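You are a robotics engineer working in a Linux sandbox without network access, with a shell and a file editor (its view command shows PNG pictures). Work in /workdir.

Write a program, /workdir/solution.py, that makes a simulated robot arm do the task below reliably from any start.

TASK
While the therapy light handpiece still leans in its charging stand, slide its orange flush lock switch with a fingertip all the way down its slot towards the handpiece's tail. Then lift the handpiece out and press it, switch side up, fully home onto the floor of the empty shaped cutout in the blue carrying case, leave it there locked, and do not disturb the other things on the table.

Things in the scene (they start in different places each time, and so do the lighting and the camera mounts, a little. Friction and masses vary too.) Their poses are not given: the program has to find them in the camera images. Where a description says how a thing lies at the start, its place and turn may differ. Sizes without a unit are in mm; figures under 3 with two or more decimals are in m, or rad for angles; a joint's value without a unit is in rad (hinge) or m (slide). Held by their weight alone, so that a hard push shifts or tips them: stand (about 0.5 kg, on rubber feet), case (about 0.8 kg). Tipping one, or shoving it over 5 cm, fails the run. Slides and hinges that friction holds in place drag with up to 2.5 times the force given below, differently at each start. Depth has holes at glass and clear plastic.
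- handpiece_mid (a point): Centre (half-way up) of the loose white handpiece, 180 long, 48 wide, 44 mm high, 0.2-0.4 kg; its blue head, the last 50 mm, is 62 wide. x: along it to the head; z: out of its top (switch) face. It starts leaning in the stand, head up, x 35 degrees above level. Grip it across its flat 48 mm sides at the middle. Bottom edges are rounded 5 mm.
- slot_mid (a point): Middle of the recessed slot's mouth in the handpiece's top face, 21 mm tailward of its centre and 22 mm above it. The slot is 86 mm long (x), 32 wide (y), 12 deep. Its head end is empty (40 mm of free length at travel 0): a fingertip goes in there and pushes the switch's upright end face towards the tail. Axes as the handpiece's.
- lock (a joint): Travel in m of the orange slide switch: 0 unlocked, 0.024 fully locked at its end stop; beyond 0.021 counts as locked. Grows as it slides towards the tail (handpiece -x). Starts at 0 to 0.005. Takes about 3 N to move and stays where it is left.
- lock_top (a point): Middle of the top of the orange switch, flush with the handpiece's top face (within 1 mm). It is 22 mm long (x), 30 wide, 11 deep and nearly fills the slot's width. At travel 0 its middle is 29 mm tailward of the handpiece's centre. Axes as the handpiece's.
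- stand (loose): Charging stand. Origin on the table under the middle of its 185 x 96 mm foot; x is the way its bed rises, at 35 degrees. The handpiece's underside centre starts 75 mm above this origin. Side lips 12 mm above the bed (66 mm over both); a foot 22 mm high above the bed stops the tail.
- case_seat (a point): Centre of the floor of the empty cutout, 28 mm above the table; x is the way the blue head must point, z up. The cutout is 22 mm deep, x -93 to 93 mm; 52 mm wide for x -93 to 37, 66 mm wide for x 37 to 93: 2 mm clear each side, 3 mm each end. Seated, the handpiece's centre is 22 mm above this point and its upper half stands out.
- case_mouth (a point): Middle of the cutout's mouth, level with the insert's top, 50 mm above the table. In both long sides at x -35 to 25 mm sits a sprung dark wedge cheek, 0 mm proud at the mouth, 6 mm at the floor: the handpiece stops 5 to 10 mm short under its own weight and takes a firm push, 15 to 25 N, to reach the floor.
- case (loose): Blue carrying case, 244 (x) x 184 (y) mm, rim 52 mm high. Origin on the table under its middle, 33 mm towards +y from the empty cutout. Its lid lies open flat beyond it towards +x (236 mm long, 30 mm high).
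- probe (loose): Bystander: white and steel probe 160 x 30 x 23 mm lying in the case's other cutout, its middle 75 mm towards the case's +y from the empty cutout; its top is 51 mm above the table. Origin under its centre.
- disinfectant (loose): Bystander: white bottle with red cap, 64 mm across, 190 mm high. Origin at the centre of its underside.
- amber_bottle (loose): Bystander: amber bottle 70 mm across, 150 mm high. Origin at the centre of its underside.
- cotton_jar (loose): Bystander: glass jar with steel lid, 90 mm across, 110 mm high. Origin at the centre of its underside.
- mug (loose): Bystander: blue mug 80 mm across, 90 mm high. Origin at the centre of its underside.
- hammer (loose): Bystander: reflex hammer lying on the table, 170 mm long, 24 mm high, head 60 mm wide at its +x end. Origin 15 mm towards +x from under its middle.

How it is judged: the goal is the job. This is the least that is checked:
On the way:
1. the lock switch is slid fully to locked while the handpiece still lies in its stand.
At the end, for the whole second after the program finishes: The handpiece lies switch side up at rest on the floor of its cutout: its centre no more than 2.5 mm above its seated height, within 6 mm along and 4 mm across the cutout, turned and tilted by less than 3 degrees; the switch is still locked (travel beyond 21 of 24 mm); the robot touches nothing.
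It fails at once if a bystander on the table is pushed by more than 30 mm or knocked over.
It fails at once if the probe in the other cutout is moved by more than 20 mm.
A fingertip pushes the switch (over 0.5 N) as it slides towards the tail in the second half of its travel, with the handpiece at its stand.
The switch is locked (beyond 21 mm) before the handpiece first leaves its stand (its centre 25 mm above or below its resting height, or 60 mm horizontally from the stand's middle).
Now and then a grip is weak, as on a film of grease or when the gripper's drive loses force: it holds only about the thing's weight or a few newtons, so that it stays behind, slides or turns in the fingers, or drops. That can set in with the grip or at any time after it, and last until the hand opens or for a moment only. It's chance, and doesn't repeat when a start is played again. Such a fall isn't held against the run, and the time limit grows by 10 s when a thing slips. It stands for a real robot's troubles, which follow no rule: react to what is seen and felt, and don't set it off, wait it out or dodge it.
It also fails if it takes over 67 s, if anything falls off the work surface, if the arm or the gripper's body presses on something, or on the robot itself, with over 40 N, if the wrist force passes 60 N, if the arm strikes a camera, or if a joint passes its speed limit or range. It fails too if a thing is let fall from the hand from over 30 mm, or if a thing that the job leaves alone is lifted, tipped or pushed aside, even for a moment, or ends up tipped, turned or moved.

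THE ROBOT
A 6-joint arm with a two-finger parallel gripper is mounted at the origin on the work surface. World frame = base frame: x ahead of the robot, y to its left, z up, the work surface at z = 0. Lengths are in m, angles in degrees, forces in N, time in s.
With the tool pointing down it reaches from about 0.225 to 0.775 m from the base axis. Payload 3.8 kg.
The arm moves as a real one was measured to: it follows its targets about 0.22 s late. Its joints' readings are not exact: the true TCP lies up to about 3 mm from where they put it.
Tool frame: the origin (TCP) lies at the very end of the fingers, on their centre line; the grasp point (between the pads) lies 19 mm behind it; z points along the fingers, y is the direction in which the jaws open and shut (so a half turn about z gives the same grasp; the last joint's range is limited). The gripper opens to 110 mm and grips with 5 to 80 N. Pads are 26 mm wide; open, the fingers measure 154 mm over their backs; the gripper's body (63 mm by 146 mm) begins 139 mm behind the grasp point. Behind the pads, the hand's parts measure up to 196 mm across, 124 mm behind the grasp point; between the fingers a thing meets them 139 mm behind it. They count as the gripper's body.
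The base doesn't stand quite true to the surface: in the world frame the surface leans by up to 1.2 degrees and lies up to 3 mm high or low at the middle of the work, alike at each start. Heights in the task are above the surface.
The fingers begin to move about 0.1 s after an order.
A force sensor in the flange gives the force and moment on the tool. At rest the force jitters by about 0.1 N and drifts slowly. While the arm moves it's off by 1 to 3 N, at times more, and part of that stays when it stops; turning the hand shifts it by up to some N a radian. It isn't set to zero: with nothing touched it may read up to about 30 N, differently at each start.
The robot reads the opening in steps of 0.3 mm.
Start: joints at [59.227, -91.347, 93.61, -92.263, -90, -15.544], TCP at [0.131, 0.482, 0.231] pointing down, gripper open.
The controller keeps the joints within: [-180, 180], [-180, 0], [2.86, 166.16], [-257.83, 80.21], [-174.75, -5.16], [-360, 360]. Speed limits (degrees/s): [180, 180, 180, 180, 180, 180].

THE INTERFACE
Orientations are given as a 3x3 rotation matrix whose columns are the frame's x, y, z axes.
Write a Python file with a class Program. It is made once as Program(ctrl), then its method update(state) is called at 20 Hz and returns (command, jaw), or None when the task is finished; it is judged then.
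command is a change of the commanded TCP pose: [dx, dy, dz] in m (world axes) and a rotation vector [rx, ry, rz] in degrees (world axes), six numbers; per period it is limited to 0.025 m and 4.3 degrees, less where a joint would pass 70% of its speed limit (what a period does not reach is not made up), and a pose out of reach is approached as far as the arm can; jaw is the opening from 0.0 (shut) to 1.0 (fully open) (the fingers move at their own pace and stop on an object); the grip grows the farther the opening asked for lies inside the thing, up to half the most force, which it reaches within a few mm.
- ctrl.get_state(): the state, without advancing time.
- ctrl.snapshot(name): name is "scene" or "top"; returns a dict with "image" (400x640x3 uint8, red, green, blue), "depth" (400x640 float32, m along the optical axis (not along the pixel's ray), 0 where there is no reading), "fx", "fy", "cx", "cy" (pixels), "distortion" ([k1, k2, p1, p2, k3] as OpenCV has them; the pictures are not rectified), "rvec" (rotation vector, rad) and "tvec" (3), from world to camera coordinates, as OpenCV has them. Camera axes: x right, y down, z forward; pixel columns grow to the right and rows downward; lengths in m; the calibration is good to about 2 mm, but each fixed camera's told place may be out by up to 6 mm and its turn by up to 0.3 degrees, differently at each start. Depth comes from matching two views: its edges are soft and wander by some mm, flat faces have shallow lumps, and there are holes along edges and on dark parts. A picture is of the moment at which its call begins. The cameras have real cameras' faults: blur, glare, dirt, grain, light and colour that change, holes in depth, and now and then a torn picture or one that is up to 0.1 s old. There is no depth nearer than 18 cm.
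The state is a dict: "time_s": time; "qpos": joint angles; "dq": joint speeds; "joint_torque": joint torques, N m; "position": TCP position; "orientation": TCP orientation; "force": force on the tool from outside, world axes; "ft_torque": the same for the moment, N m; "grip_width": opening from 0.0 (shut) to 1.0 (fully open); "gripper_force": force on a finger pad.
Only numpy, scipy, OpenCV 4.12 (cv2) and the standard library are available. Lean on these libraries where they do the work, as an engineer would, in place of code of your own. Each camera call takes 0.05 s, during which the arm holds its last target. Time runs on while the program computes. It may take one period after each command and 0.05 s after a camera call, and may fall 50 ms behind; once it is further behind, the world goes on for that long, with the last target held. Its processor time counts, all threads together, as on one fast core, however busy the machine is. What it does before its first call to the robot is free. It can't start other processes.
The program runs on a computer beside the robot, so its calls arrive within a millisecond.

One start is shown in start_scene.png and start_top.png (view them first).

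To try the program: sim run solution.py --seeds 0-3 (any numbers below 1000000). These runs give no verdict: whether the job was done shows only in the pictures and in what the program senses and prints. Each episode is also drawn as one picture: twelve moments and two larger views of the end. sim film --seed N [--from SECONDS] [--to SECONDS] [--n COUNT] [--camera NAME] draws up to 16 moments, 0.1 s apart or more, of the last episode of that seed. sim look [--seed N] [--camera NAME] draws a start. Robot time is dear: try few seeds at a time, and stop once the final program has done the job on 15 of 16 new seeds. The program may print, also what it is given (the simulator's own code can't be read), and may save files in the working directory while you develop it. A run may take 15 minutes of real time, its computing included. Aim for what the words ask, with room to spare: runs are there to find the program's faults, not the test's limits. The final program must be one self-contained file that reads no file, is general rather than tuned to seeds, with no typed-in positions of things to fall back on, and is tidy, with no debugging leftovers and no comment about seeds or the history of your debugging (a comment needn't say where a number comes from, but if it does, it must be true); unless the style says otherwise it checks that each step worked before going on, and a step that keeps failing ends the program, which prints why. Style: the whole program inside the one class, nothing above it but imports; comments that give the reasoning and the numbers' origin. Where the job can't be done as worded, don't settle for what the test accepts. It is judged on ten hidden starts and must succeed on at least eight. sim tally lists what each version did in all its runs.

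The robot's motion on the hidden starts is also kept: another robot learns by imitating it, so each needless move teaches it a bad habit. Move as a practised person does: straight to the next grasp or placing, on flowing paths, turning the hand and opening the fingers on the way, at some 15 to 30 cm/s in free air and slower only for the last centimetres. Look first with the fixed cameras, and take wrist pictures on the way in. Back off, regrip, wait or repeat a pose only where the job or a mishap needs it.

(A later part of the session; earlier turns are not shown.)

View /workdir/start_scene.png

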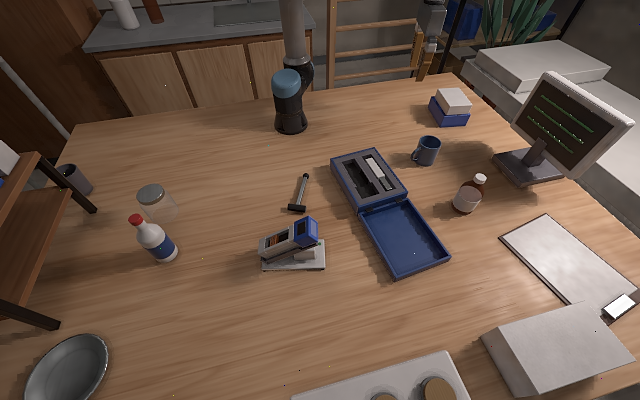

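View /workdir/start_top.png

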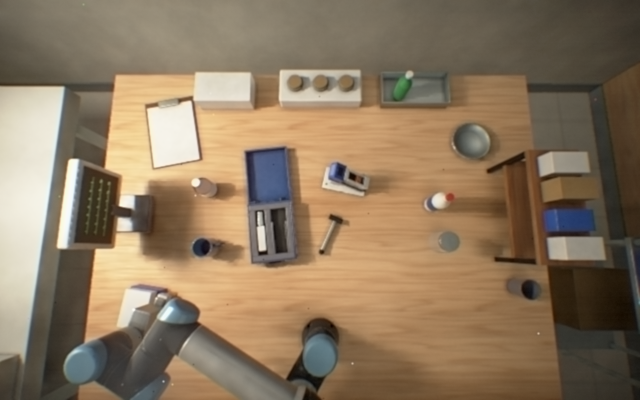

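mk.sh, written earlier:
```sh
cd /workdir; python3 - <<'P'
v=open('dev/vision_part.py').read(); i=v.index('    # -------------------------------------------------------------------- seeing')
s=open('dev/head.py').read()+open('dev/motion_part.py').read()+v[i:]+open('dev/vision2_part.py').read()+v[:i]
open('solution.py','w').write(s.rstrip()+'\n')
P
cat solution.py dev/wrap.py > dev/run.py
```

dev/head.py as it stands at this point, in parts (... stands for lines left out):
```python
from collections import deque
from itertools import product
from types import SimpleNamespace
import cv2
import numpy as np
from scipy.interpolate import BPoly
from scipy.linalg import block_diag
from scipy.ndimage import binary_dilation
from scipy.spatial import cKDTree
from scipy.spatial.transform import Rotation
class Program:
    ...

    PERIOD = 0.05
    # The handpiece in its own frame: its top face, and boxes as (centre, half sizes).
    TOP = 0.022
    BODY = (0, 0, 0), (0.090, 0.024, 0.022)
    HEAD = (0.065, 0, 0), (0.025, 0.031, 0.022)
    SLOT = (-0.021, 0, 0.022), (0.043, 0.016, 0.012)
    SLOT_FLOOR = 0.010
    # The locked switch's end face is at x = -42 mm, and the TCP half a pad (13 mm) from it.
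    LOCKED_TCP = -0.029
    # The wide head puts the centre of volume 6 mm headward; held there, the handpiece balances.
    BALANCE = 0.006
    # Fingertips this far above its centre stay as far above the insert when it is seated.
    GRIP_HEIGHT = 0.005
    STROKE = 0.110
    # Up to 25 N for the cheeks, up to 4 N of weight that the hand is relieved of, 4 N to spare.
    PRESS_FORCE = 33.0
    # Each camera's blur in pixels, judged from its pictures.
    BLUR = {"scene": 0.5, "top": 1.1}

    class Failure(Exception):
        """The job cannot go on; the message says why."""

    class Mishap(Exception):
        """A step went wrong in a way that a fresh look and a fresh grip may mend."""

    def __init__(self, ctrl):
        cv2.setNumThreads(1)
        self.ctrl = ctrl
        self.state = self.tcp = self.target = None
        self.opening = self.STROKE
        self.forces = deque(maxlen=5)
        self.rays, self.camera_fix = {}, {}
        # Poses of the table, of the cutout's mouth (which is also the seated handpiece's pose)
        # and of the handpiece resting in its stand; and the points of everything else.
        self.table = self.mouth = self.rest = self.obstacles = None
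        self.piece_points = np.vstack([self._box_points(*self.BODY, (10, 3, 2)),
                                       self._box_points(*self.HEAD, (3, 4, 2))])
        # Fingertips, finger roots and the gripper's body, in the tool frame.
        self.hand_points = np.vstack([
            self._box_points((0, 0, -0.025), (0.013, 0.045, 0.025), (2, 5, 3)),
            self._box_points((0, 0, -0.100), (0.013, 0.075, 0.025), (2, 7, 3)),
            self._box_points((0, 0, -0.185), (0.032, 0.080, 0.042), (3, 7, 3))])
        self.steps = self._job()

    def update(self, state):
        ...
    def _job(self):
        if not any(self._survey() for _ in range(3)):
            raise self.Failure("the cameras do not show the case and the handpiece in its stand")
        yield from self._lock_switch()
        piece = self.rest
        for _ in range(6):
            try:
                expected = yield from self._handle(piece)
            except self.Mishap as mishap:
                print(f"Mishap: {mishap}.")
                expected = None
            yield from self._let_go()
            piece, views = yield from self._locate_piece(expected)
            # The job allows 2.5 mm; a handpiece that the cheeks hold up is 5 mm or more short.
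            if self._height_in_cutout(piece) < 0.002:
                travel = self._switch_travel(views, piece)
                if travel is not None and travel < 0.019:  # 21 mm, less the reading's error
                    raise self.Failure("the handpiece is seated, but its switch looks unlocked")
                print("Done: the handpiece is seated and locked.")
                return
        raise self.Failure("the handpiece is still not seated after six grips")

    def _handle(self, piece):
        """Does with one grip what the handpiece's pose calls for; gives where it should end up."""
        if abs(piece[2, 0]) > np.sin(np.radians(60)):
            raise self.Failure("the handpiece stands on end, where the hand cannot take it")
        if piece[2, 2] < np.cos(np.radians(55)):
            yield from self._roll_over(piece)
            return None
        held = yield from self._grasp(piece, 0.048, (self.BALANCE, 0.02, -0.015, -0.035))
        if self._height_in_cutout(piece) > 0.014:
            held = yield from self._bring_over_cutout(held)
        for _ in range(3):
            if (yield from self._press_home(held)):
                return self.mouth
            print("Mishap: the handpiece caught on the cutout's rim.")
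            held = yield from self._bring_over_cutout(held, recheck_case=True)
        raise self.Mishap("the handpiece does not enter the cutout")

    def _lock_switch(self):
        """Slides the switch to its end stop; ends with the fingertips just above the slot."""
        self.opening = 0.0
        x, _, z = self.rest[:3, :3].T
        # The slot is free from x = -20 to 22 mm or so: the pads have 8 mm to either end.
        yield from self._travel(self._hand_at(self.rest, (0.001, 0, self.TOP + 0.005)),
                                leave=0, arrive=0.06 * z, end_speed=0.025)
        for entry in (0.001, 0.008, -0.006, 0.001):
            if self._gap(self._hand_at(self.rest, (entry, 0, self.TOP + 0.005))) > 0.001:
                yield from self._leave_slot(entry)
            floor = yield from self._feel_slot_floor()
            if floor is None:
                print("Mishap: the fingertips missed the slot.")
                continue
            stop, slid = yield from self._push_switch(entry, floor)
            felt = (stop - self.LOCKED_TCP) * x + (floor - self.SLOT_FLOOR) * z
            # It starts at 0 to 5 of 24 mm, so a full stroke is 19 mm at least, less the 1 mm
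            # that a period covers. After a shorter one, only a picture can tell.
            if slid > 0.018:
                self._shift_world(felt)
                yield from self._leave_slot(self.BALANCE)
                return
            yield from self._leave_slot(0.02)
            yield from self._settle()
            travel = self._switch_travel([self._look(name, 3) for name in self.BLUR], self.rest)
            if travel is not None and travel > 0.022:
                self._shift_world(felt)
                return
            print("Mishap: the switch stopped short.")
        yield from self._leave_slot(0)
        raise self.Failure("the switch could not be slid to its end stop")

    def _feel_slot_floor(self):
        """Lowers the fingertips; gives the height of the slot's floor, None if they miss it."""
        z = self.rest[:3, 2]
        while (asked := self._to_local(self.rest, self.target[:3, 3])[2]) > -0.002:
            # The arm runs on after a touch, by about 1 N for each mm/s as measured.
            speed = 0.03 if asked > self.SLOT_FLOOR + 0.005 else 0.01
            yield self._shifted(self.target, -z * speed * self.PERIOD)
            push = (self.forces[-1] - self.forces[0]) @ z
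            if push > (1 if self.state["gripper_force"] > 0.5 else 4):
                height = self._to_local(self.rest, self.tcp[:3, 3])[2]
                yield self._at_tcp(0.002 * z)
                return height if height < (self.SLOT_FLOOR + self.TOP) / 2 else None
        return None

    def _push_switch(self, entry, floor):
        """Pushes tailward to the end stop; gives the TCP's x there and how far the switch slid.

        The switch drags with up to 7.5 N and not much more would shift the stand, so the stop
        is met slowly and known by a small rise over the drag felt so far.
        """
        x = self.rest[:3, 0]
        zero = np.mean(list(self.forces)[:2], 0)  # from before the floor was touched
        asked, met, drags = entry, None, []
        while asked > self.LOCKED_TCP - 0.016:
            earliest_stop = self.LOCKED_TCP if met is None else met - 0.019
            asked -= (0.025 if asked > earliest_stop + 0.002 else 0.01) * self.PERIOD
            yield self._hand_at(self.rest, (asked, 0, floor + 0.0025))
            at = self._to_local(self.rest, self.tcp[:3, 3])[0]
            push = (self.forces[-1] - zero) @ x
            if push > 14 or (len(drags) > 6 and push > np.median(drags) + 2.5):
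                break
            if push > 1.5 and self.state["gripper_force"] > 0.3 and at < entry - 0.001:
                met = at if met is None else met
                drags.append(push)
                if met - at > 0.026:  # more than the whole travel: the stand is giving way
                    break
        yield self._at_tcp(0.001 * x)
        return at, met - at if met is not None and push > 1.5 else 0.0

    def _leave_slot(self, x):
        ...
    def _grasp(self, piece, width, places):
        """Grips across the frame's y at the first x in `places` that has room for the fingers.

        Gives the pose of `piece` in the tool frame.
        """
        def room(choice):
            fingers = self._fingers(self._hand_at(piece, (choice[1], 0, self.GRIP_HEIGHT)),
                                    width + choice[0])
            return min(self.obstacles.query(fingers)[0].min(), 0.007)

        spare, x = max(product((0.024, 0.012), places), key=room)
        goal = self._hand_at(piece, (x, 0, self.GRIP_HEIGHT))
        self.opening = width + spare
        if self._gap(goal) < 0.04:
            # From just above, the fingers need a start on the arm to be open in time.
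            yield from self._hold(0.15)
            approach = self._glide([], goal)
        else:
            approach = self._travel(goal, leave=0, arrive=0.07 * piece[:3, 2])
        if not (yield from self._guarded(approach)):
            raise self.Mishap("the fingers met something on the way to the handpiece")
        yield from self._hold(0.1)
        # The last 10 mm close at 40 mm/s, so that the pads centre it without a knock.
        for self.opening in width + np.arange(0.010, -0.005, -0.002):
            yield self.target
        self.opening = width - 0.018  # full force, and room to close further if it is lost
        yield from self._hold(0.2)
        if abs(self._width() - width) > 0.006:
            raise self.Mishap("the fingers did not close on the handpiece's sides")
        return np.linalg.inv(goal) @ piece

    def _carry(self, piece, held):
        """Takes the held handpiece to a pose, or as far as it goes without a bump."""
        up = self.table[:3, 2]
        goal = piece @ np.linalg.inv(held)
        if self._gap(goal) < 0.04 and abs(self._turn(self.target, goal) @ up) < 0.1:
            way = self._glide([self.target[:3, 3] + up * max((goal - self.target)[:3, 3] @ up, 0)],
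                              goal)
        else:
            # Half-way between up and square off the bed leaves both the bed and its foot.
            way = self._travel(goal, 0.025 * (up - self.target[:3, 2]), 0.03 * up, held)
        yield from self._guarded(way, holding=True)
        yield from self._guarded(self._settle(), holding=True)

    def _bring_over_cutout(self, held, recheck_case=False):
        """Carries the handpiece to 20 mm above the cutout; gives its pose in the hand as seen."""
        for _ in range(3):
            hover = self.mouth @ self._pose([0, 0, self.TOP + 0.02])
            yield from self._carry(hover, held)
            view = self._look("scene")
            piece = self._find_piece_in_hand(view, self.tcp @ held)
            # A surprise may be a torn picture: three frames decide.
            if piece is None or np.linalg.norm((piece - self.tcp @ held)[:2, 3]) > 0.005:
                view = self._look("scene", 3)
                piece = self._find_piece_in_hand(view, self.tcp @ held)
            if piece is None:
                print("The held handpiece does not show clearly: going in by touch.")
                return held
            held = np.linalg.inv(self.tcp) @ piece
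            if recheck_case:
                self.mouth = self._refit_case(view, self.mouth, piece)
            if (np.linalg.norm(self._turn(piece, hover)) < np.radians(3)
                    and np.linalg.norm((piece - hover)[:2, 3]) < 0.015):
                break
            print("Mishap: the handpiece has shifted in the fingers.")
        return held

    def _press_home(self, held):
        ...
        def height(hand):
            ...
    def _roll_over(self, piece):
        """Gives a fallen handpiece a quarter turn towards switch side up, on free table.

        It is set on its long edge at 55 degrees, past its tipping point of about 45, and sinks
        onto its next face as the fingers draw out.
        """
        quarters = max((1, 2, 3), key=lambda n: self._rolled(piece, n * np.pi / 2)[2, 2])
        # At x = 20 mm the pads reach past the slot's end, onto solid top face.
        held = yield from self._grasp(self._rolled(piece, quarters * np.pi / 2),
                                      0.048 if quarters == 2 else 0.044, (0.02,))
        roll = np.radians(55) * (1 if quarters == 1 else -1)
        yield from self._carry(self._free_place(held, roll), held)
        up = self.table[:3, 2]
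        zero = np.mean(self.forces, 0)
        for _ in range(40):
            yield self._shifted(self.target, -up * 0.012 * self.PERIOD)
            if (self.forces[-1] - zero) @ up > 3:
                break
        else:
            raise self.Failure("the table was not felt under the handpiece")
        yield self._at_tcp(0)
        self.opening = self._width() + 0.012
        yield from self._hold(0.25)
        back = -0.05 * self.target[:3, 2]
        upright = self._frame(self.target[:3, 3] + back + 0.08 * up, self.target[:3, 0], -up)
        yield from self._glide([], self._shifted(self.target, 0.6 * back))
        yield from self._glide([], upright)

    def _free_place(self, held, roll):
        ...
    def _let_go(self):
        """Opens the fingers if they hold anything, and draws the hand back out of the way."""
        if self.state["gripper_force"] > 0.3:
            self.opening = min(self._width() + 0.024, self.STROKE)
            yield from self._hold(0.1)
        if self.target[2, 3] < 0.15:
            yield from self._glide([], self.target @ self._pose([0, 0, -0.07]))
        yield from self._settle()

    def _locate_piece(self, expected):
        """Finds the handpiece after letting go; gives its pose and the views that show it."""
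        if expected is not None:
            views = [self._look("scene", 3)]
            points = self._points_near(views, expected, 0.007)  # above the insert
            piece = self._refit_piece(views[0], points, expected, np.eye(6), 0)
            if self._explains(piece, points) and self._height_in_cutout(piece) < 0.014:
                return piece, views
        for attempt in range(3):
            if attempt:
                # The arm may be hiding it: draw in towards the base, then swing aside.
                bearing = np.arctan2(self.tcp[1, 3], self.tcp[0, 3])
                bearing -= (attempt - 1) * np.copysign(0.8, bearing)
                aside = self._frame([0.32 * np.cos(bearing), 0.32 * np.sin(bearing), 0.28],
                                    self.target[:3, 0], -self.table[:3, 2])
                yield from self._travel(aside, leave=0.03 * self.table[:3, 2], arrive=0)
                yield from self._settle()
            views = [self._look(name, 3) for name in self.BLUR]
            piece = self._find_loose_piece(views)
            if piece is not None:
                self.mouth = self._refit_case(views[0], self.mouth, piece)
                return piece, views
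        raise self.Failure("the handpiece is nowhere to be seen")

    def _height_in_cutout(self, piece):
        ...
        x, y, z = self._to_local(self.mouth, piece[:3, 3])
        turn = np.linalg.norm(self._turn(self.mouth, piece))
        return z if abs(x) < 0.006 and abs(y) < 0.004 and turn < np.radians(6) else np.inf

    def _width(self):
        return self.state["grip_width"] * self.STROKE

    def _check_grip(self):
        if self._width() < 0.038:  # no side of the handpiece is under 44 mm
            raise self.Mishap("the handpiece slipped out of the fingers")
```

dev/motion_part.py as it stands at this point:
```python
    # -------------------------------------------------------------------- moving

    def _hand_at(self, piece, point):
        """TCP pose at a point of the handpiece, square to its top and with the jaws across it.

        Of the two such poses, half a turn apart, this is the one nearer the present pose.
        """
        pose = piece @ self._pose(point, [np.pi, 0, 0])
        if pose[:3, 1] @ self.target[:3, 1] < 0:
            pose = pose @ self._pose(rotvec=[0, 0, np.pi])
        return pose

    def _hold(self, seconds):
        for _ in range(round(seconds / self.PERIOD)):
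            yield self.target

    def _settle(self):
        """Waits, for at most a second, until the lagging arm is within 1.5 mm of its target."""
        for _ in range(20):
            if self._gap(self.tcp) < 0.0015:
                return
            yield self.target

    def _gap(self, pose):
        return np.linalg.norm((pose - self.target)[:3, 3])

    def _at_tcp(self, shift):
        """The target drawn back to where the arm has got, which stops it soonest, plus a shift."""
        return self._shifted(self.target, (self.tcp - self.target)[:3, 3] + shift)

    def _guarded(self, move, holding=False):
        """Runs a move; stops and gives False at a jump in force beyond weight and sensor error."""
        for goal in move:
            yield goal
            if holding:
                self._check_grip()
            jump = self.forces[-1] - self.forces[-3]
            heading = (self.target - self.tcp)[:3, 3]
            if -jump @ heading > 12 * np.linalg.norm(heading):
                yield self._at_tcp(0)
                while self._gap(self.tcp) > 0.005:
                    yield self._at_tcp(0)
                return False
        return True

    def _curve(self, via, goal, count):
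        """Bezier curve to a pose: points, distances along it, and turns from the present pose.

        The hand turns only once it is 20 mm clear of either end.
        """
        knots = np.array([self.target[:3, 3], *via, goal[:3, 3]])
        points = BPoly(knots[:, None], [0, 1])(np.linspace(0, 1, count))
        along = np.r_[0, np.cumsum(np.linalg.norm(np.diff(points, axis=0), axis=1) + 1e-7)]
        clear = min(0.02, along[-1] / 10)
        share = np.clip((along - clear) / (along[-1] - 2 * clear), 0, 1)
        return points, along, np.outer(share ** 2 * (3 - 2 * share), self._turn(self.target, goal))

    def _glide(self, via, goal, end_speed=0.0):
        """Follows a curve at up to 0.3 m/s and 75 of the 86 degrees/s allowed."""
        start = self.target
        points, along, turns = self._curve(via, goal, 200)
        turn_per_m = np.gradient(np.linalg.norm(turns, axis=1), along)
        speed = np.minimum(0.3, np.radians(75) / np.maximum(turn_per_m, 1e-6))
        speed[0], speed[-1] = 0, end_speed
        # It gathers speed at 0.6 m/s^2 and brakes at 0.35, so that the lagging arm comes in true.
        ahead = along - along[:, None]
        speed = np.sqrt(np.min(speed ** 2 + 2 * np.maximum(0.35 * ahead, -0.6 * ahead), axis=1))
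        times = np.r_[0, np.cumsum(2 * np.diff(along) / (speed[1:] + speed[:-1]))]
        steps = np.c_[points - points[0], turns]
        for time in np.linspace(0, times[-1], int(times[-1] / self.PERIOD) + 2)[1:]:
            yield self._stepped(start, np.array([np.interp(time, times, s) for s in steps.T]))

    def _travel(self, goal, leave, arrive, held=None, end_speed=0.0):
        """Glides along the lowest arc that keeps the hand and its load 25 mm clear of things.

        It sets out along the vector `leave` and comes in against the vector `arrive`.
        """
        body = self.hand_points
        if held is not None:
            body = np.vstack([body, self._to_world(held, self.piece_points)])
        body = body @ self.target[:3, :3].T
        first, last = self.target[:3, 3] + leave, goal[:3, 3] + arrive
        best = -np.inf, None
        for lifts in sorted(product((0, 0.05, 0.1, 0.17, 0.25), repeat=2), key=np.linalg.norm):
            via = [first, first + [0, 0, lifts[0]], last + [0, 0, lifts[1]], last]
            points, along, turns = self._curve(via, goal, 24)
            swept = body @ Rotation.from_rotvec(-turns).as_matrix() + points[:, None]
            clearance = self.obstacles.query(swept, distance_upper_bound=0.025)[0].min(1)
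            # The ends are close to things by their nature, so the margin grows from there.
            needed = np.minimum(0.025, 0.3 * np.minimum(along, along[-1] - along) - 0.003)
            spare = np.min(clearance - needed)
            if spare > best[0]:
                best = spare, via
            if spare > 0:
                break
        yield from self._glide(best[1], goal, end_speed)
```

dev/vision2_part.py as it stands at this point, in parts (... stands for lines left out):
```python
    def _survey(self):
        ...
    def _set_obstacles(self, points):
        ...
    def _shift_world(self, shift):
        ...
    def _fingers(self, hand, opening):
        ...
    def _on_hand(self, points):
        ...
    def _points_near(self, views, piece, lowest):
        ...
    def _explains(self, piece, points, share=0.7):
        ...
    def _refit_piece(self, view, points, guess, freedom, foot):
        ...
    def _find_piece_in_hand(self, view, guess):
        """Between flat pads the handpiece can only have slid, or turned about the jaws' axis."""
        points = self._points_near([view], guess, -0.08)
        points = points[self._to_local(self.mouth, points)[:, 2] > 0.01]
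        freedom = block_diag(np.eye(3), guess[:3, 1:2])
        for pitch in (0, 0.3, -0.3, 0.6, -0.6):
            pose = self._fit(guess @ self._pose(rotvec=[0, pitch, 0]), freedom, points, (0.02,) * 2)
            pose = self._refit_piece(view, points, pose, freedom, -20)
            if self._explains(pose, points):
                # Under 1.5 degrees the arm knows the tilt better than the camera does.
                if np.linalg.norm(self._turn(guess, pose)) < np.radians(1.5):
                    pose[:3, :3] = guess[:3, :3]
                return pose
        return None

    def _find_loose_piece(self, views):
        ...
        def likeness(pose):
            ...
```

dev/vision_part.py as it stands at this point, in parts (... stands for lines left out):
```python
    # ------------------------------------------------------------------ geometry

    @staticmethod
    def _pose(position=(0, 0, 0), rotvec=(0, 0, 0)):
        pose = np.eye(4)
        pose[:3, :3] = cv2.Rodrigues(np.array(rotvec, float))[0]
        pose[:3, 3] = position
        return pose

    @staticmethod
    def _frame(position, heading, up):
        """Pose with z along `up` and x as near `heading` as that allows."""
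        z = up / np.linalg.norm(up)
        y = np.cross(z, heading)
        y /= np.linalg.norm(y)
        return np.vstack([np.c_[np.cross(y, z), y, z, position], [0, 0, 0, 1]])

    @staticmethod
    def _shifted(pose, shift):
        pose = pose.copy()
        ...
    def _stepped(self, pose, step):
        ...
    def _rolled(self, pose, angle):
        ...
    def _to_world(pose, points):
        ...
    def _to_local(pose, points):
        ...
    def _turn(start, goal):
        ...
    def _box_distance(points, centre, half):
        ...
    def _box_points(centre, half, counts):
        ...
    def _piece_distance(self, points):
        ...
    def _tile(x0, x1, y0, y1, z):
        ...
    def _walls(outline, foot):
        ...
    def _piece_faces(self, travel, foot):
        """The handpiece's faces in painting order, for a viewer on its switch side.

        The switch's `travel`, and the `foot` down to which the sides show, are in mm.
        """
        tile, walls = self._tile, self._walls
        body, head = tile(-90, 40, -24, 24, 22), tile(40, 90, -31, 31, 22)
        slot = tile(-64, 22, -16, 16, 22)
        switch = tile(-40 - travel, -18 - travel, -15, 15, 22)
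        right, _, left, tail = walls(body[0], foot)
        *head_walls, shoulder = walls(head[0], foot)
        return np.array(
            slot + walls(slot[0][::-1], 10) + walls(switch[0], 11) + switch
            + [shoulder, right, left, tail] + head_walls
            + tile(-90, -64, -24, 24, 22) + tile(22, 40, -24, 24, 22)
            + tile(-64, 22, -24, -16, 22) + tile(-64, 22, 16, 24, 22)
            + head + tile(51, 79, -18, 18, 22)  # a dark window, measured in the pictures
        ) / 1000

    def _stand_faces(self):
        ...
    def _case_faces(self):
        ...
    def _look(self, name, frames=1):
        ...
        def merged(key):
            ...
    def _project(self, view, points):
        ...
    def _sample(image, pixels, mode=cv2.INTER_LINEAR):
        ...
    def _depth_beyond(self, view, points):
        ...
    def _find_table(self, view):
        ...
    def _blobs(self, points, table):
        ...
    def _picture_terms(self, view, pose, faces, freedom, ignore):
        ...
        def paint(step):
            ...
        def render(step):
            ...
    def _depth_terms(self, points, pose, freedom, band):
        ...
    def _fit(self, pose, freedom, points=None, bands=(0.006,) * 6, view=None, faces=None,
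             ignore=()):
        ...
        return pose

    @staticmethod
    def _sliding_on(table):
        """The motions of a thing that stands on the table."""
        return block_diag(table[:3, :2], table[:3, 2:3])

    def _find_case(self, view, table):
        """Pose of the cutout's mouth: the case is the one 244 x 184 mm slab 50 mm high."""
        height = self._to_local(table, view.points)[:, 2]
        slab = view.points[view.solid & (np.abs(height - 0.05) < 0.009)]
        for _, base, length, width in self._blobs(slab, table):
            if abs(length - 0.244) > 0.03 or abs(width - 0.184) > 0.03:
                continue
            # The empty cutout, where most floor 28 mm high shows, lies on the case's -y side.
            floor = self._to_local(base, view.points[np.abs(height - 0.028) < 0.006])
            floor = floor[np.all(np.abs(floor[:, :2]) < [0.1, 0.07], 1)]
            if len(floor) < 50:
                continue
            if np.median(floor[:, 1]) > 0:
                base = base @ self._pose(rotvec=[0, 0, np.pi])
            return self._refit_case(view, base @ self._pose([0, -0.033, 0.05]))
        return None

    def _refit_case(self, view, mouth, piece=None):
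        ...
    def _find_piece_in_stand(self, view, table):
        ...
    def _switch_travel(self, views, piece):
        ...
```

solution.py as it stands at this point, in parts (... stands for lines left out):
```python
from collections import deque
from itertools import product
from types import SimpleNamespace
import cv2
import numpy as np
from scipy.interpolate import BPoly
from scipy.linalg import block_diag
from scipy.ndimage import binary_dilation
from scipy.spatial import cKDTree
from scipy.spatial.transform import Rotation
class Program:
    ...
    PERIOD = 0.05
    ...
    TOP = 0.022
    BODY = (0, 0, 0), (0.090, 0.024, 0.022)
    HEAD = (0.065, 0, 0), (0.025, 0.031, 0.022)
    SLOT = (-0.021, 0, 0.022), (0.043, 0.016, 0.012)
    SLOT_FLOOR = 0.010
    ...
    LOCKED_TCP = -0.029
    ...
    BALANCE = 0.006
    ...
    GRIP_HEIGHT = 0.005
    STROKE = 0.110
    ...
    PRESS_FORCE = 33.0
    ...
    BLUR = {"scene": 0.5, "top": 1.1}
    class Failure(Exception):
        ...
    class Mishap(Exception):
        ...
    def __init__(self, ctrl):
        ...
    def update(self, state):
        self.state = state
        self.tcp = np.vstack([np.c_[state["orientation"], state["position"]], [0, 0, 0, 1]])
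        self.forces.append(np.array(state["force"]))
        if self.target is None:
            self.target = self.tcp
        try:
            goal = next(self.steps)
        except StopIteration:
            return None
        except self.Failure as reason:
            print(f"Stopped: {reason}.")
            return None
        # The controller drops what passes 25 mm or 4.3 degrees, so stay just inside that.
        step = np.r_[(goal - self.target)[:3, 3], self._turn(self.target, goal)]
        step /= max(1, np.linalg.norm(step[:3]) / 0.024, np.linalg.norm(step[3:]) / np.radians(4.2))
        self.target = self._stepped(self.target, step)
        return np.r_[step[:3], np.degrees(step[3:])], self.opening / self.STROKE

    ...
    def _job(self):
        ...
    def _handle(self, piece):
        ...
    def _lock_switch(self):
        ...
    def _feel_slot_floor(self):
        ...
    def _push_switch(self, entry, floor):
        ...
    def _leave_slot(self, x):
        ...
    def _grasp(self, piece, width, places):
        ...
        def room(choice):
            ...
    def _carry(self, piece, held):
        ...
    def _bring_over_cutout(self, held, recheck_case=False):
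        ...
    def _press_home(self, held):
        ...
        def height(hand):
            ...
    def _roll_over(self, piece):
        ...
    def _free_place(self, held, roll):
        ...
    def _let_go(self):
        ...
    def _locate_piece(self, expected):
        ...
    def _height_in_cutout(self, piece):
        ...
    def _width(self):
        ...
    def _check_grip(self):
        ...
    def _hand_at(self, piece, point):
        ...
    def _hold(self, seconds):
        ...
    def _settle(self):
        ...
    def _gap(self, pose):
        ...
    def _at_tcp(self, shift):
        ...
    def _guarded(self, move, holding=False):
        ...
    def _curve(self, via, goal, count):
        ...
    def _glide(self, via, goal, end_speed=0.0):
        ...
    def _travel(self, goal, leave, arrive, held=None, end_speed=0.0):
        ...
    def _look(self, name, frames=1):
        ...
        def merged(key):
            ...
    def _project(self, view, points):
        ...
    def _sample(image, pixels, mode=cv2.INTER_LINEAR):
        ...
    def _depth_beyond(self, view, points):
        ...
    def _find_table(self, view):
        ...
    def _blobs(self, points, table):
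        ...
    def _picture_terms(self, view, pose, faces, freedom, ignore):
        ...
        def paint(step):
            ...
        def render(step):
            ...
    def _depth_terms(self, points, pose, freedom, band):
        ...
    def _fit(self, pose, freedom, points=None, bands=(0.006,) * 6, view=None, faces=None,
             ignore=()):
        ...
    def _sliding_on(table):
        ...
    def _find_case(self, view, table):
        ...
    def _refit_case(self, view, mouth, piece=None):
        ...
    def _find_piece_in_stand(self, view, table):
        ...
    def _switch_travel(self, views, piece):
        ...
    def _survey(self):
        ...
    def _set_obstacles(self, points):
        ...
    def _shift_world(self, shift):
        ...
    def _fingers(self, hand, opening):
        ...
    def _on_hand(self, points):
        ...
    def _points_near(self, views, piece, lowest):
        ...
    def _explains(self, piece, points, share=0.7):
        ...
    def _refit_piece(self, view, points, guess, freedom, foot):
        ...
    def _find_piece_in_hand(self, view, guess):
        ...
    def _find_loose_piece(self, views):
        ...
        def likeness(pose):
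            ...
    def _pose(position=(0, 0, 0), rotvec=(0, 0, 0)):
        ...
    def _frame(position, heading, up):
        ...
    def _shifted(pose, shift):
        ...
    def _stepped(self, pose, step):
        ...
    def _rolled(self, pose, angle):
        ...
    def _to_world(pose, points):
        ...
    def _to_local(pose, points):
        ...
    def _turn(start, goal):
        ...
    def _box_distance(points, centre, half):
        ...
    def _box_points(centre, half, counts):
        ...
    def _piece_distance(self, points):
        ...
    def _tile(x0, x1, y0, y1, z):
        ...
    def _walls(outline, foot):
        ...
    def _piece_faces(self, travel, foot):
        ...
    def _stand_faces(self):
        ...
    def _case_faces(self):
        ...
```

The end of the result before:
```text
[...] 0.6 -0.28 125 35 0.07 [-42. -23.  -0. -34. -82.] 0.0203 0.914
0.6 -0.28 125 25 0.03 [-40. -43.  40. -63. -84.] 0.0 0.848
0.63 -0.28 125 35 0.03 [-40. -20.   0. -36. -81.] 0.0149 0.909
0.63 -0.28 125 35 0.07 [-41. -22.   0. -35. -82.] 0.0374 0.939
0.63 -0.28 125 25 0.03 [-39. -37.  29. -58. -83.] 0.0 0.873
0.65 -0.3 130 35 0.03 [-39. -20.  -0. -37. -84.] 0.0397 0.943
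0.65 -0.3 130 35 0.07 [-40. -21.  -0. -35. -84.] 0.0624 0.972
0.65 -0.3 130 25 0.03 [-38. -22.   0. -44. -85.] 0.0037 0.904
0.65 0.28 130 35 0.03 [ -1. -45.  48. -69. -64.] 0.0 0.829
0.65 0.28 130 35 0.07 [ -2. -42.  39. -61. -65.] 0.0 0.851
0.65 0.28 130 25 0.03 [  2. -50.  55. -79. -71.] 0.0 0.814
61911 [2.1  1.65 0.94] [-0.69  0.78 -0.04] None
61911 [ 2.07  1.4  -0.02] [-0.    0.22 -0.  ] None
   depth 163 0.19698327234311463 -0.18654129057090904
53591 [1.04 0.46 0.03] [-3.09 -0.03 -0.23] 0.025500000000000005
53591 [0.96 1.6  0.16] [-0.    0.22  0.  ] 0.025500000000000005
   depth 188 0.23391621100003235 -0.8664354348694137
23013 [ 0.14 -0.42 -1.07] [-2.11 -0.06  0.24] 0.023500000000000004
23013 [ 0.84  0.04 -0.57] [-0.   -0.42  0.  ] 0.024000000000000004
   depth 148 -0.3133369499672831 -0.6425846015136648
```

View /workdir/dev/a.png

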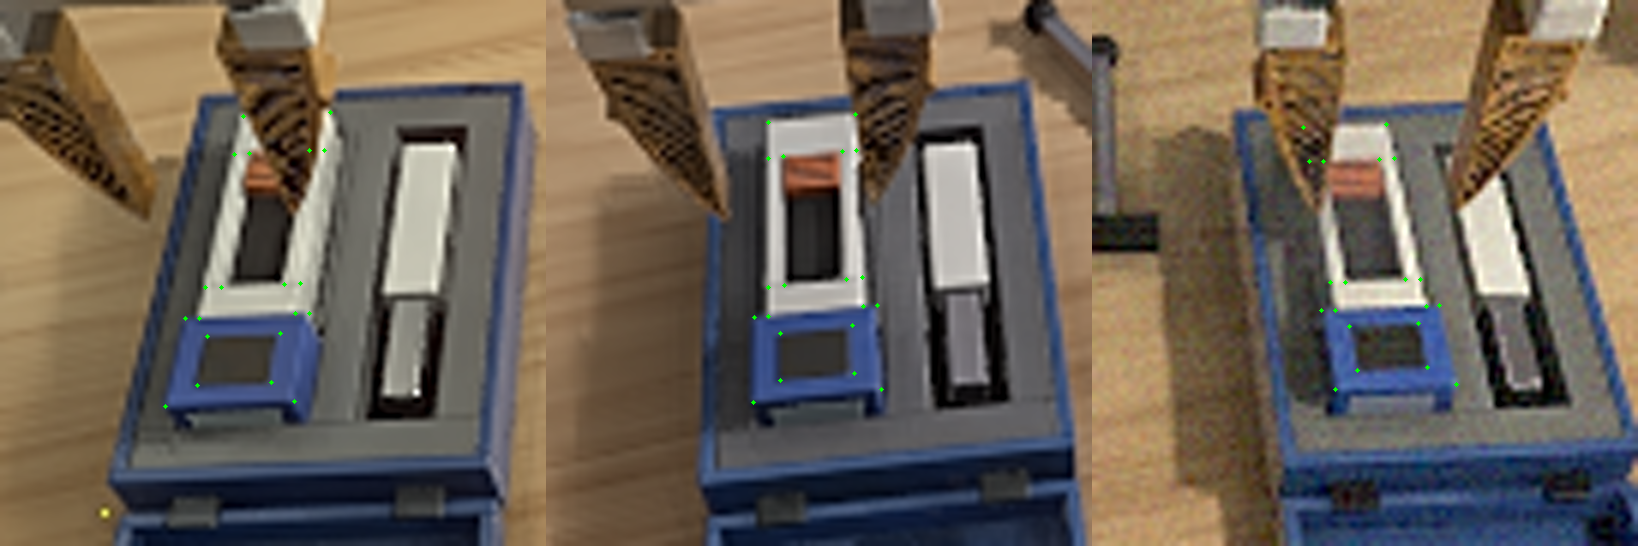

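```bash
cd /workdir; for s in $(seq 100 147); do sim look --seed $s --camera top; done > /tmp/looks; head -3 /tmp/looks; python3 - <<'E'
import cv2,numpy as np,re
f=re.findall(r'/\S+png',open('/tmp/looks').read()); print(len(f)); ims=[]
for i,p in enumerate(f):
    im=cv2.resize(cv2.imread(p),(640,400))[130:260,220:440].copy(); cv2.putText(im,str(100+i),(2,125),0,.4,(0,0,0)); cv2.drawMarker(im,(162,62),(0,255,0),0,6); ims.append(im)
while len(ims)%6: ims.append(ims[0]*0)
cv2.imwrite('dev/a.png',cv2.resize(np.vstack([np.hstack(ims[i:i+6]) for i in range(0,len(ims),6)]),None,fx=1.45,fy=1.45))
E
```

View /workdir/dev/a.png

```text
picture: /workdir/pics/look_2.png
picture: /workdir/pics/look_3.png
picture: /workdir/pics/look_4.png
48
```

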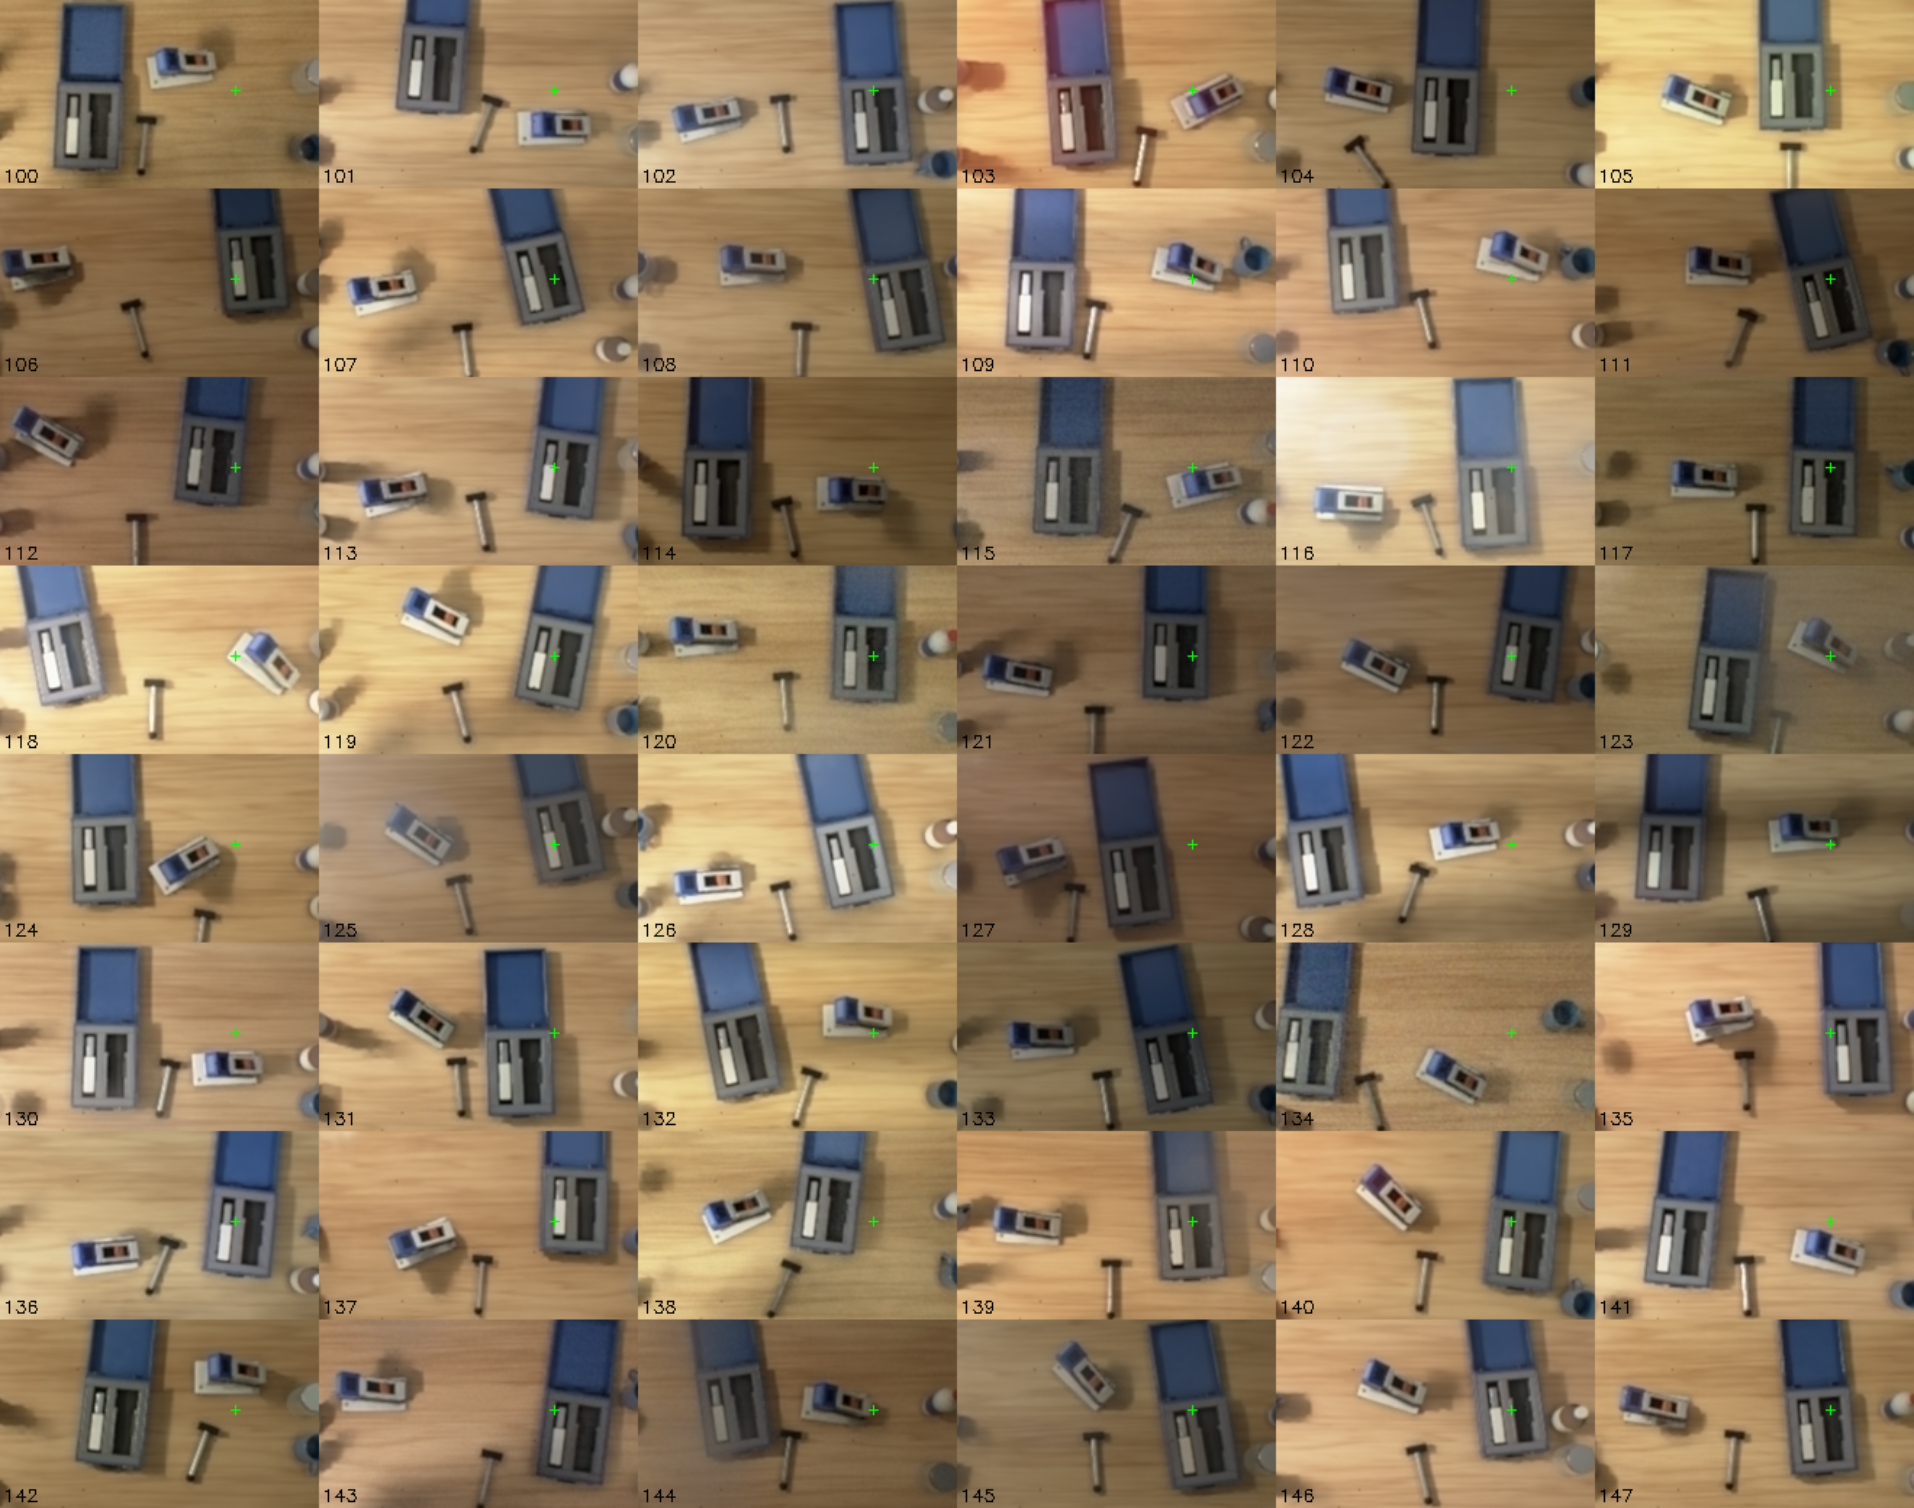

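```bash
cd /workdir; rm pics/look_*; cat > dev/ed.py <<'E'
def ed(f,*pairs):
    f='/workdir/dev/'+f; s=open(f).read()
    for a,b in pairs:
        assert s.count(a)==1,(s.count(a),a); s=s.replace(a,b)
    open(f,'w').write(s)
E
cd dev; python3 - <<'E'
from ed import ed
ed('head.py',
("    SLOT_FLOOR = 0.010\n","    # The slot's floor is at z = 10 mm; as measured, the fingertips meet it 2 mm sooner.\n    FLOOR_TCP = 0.012\n"),
("    # Fingertips this far above its centre stay as far above the insert when it is seated.\n    GRIP_HEIGHT = 0.005","    # Gripping this far above its centre keeps the fingertips off the insert when it is seated.\n    GRIP_HEIGHT = 0.006"),
('''    def __init__(self, ctrl):''','''    class WeakGrip(Mishap):
        """The grip went weak before the handpiece left its place: no fresh look is needed."""

    def __init__(self, ctrl):'''),
("        self.opening = self.STROKE\n","        self.opening = self.STROKE\n        self.lean = 0.0\n"),
('''            except self.Mishap as mishap:
                print(f"Mishap: {mishap}.")
''','''            except self.Mishap as mishap:
                print(f"Mishap: {mishap}.")
                if isinstance(mishap, self.WeakGrip):
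                    continue
'''),
('''        yield from self._travel(self._hand_at(self.rest, (0.001, 0, self.TOP + 0.005)),
                                leave=0, arrive=0.06 * z, end_speed=0.025)
''','''        approach = self._travel(self._hand_at(self.rest, (0.001, 0, self.TOP + 0.005)),
                                leave=0, arrive=0.05 * z, avoid=self.rest, end_speed=0.025)
        if not (yield from self._guarded(approach)):
            raise self.Failure("the hand met something on the way to the stand")
'''),
('''        # The slot is free from''','''        # Square to a handpiece whose tail points away, the hand can take the arm to the end of
        # its reach. It may stand up to 12 degrees more upright and still catch 4 mm of the switch.
        for self.lean in np.radians((0, 3, 6, 9, 12)):
            if self._spare_reach(self._hand_at(self.rest, (0, 0, 0.045))) > 0.025:
                break
        # The slot is free from'''),
("(floor - self.SLOT_FLOOR) * z","(floor - self.FLOOR_TCP) * z"),
("(asked := self._to_local(self.rest, self.target[:3, 3])[2]) > -0.002","(asked := self._tip_height(self.target)) > 0"),
("asked > self.SLOT_FLOOR + 0.005","asked > self.FLOOR_TCP + 0.006"),
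("height = self._to_local(self.rest, self.tcp[:3, 3])[2]","height = self._tip_height(self.tcp)"),
("height < (self.SLOT_FLOOR + self.TOP) / 2 else None","height < self.FLOOR_TCP + 0.006 else None  # half its depth"),
("floor + 0.0025","floor + 0.002"),
("arrive=0.07 * piece[:3, 2])","arrive=0.06 * piece[:3, 2], avoid=piece)"),
('''        yield from self._guarded(way, holding=True)
        yield from self._guarded(self._settle(), holding=True)
''','''        start = self.tcp
        for goal in self._guarded(way, holding=True):
            yield goal
            if lifting and self._grip_is_weak() and np.linalg.norm((self.tcp - start)[:3, 3]) < 0.003:
                yield self._at_tcp(0)
                raise self.WeakGrip("the grip lost its force")
        yield from self._guarded(self._settle(), holding=True)
'''),
("def _carry(self, piece, held):","def _carry(self, piece, held, lifting):"),
("def _bring_over_cutout(self, held, recheck_case=False):","def _bring_over_cutout(self, held, retry=False):"),
("            if recheck_case:\n","            if retry:  # the last try may have nudged the case\n"),
("recheck_case=True","retry=True"),
('''        for _ in range(3):
            hover =''','''        for look in range(3):
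            hover ='''),
("self._carry(hover, held)","self._carry(hover, held, lifting=look == 0 and not retry)"),
("self._free_place(held, roll), held)","self._free_place(held, roll), held, lifting=True)"),
('''            self._check_grip()
            force =''','''            self._check_grip()
            if self._grip_is_weak() and height(self.tcp) < 0.008:
                yield self._at_tcp(0)
                raise self.Mishap("the grip is too weak to press the handpiece home")
            force ='''),
('''            yield from self._glide([], self.target @ self._pose([0, 0, -0.07]))
''','''            # As near straight up as the pads' plane allows, and as far as the arm reaches.
            across = self.target[:3, 1]
            for rise in (0.07, 0.05, 0.03):
                goal = self._shifted(self.target, rise * ([0, 0, 1] - across[2] * across))
                if self._spare_reach(goal) > 0.01:
                    yield from self._glide([], goal)
                    break
'''),
("points, expected, np.eye(6), 0)","points, expected, self._between_faces(expected), 0)"),
('''    def _check_grip(self):''','''    def _grip_is_weak(self):
        return self.state["gripper_force"] < 25  # a sound grip reads 40 N

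    def _check_grip(self):'''),
)
ed('motion_part.py',
('''        Of the two such poses, half a turn apart, this is the one nearer the present pose.
        """
        pose = piece @ self._pose(point, [np.pi, 0, 0])
''','''        Of the two such poses, half a turn apart, this is the one nearer the present pose. At the
        stand's slope the hand may lean; the pads' lower corner then keeps the point's height.
        """
        lean = self.lean if piece[2, 0] > 0.5 else 0.0
        pose = piece @ self._pose(np.add(point, [0, 0, 0.013 * np.sin(lean)]), [0, lean, 0])
        pose = self._rolled(pose, np.pi)
'''),
('''    def _hold(''','''    def _tip_height(self, hand):
        """Height of the pads' lower corner in the frame of the handpiece in its stand."""
        return self._to_local(self.rest, hand[:3, 3])[2] - 0.013 * np.sin(self.lean)

    @staticmethod
    def _spare_reach(hand):
        """How much farther the elbow could stretch; link lengths are fitted to joint readings."""
        wrist = hand[:3, 3] - 0.341 * hand[:3, 2] - [0, 0, 0.163]
        pan = np.arctan2(wrist[1], wrist[0]) - np.arcsin(min(0.134 / np.hypot(*wrist[:2]), 1))
        side = np.array([-np.sin(pan), np.cos(pan), 0])
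        link = np.cross(side, hand[:3, 2])
        return 0.817 - np.linalg.norm(wrist - 0.134 * side + 0.1 * link / np.linalg.norm(link))

    def _hold('''),
("held=None, end_speed","held=None, avoid=None, end_speed"),
('''the vector `arrive`.
        """
''','''the vector `arrive`. The
        handpiece is either `held` (its pose in the hand) or a thing to `avoid` (its pose).
        """
        obstacles = self.obstacles
        if avoid is not None:
            solid = self._box_points((0, 0, 0), (0.09, 0.031, 0.022), (30, 10, 4))
            obstacles = cKDTree(np.vstack([obstacles.data, self._to_world(avoid, solid)]))
'''),
("(via, goal, 24)","(via, goal, 36)"),
("self.obstacles.query(swept","obstacles.query(swept"),
('''0.3 * np.minimum(along, along[-1] - along) - 0.003)
            spare = np.min(clearance - needed)
''','''0.4 * (np.minimum(along, along[-1] - along) - 0.018))
            reach = min(self._spare_reach(self._stepped(self.target, step))
                        for step in np.c_[points - points[0], turns][3:-3:3])
            spare = min(np.min(clearance - needed), reach - 0.012)
'''))
ed('vision2_part.py',
('''        """Between flat pads the handpiece can only have slid, or turned about the jaws' axis."""''','''        """Pose of the held handpiece, which may have slid or turned by up to 40 degrees."""'''),
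("block_diag(np.eye(3), guess[:3, 1:2])","self._between_faces(guess)"))
ed('vision_part.py',
('''    def _find_case(''','''    @staticmethod
    def _between_faces(piece):
        """Held by its sides, in the pads or the cutout, the handpiece turns only about its y."""
        return block_diag(np.eye(3), piece[:3, 1:2])

    def _find_case('''),
("+ head + tile(51, 79, -18, 18, 22)  # a dark window, measured in the pictures","+ head + window + lens"),
("        right, _, left","""        # The head's dark window and pale lens, as judged from the pictures.
        window = tile(51, 79, -18, 18, 22)
        lens = [[(90, -22, -14), (90, 22, -14), (90, 22, 14), (90, -22, 14)]]
        right, _, left"""))
E
cd ..; sh dev/mk.sh; sim run dev/run.py --seeds 1 | tee /tmp/o; grep -q Done /tmp/o && sim run dev/run.py --seeds 3,103,142,145,118
```

```text
seed 1: ran (1.84 s, 0.19 s of it while the program computed)
  peaks (forces smoothed over 0.04 s; joint_speed as a share of its limit): {'wrist_N': 0.07, 'joint_speed': 0.0}
  printed:
    Traceback (most recent call last):
      File "/workdir/dev/run.py", line 1065, in update
        try: r=super().update(st)
               ~~~~~~~~~~~~~~^^^^
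      File "/workdir/dev/run.py", line 82, in update
        goal = next(self.steps)
      File "/workdir/dev/run.py", line 99, in _job
        yield from self._lock_switch()
      File "/workdir/dev/run.py", line 149, in _lock_switch
        if not (yield from self._guarded(approach)):
                ^^^^^^^^^^^^^^^^^^^^^^^^^^^^^^^^^^
      File "/workdir/dev/run.py", line 480, in _guarded
        jump = self.forces[-1] - self.forces[-3]
                                 ~~~~~~~~~~~^^^^
    IndexError: deque index out of range
    
    key 68263 end 0.54
seed 1 drawn, picture: /workdir/pics/film_18_1.png
1 run
```

```bash
cd /workdir/dev; python3 - <<'E'
from ed import ed
ed('head.py',("            self.target = self.tcp\n        try","            self.target = self.tcp\n            self.forces *= self.forces.maxlen\n        try"))
E
cd ..; sh dev/mk.sh; wc solution.py dev/head.py dev/*part.py; sim run dev/run.py --seeds 1 | tee /tmp/o; grep -q Done /tmp/o && sim run dev/run.py --seeds 3,103,142,145,118
```

```text
  1051   6731  56274 solution.py
   428   2779  22680 dev/head.py
   120    765   6225 dev/motion_part.py
   137    960   8271 dev/vision2_part.py
   367   2227  19099 dev/vision_part.py
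  2103  13462 112549 total
seed 1: ran (16.82 s, 0.17 s of it while the program computed)
  peaks (forces smoothed over 0.04 s; joint_speed as a share of its limit): {'wrist_N': 32.21, 'joint_speed': 0.62}
  printed:
    6.87 slid 24.0
    6.87 felt world [ 2.33 -4.44  3.35] local [-2.17  0.    5.63] rest [ 0.58 -0.26] 120 case [0.57 0.2 ]
    11.97 inhand [-0.1   2.62  0.12] [-0.  0.  0.]
    15.37 located [ 2.74 -0.19 -0.44] [-0.   -0.08  0.  ] up [0.02 0.01 1.  ] None
    Done: the handpiece is seated and locked.
    key 68263 end 15.37
seed 1 drawn, picture: /workdir/pics/film_19_1.png
1 run
seed 3: ran (16.91 s, 0.21 s of it while the program computed)
  peaks (forces smoothed over 0.04 s; joint_speed as a share of its limit): {'wrist_N': 33.02, 'joint_speed': 0.62}
  printed:
    7.16 slid 22.8
    7.16 felt world [-0.46  1.45  0.03] local [ 1.26 -0.   -0.85] rest [ 0.58 -0.26] 108 case [0.5  0.13]
    12.21 inhand [-0.08  1.11 -0.43] [ 0. -0.  0.]
    15.46 located [ 1.54 -0.11  1.37] [-0.    0.77 -0.  ] up [0.01 0.01 1.  ] 0.025500000000000005
    Done: the handpiece is seated and locked.
    key 61342 end 15.46
seed 103: ran (16.88 s, 0.23 s of it while the program computed)
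  peaks (forces smoothed over 0.04 s; joint_speed as a share of its limit): {'wrist_N': 32.84, 'joint_speed': 0.61}
  printed:
    7.13 slid 23.7
    7.13 felt world [ 0.89 -1.97  1.42] local [-0.96  0.    2.4 ] rest [ 0.52 -0.31] 116 case [0.47 0.02]
    12.03 inhand [ 1.88 -1.25  3.23] [-0. -0.  0.]
    15.43 located [0.76 2.56 0.13] [-0.   0.1  0. ] up [0.02 0.01 1.  ] 0.024000000000000004
    Done: the handpiece is seated and locked.
    key 85455 end 15.43
seed 142: ran (16.22 s, 0.17 s of it while the program computed)
  peaks (forces smoothed over 0.04 s; joint_speed as a share of its limit): {'wrist_N': 33.24, 'joint_speed': 0.58}
  printed:
    6.82 slid 19.3
    6.82 felt world [-0.09 -3.56  1.01] local [-2.31 -0.    2.89] rest [ 0.65 -0.24] 90 case [0.52 0.07]
    11.47 inhand [-0.36  0.61  0.56] [ 0. -0. -0.]
    14.77 located [ 1.04 -0.1   1.21] [ 0.    0.96 -0.  ] up [-0.    0.01  1.  ] 0.025500000000000005
    Done: the handpiece is seated and locked.
    key 61542 end 14.77
seed 145: ran (15.75 s, 0.15 s of it while the program computed)
  peaks (forces smoothed over 0.04 s; joint_speed as a share of its limit): {'wrist_N': 31.47, 'joint_speed': 0.28}
  printed:
    6.55 slid 23.7
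    6.55 felt world [-1.53 -1.52 -0.13] local [-1.82 -0.    1.16] rest [0.68 0.05] 45 case [ 0.5 -0.3]
    10.95 inhand [-0.39  1.44 -0.34] [0. 0. 0.]
    14.30 located [ 0.28  1.25 -0.33] [-0.    0.38  0.  ] up [0.01 0.01 1.  ] 0.022500000000000003
    Done: the handpiece is seated and locked.
    key 96648 end 14.30
seed 118: ran (17.52 s, 0.12 s of it while the program computed)
  peaks (forces smoothed over 0.04 s; joint_speed as a share of its limit): {'wrist_N': 32.72, 'joint_speed': 0.49}
  printed:
    7.33 slid 19.7
    7.33 felt world [-0.29 -0.42 -4.5 ] local [-3.06  0.   -3.34] rest [ 0.52 -0.32] 51 case [0.56 0.22]
    12.38 inhand [-5.43  1.24 -2.71] [0. 0. 0.]
    12.38 inhand [-5.11  1.39 -3.45] [0. 0. 0.]
    16.07 located [-0.41  0.22 -0.77] [-0.    0.71  0.  ] up [0.01 0.   1.  ] None
    Done: the handpiece is seated and locked.
    key 89968 end 16.07
seed 3 drawn, picture: /workdir/pics/film_24_3.png
seed 103 drawn, picture: /workdir/pics/film_24_103.png
seed 118 drawn, picture: /workdir/pics/film_24_118.png
seed 142 drawn, picture: /workdir/pics/film_24_142.png
seed 145 drawn, picture: /workdir/pics/film_24_145.png
5 run
```

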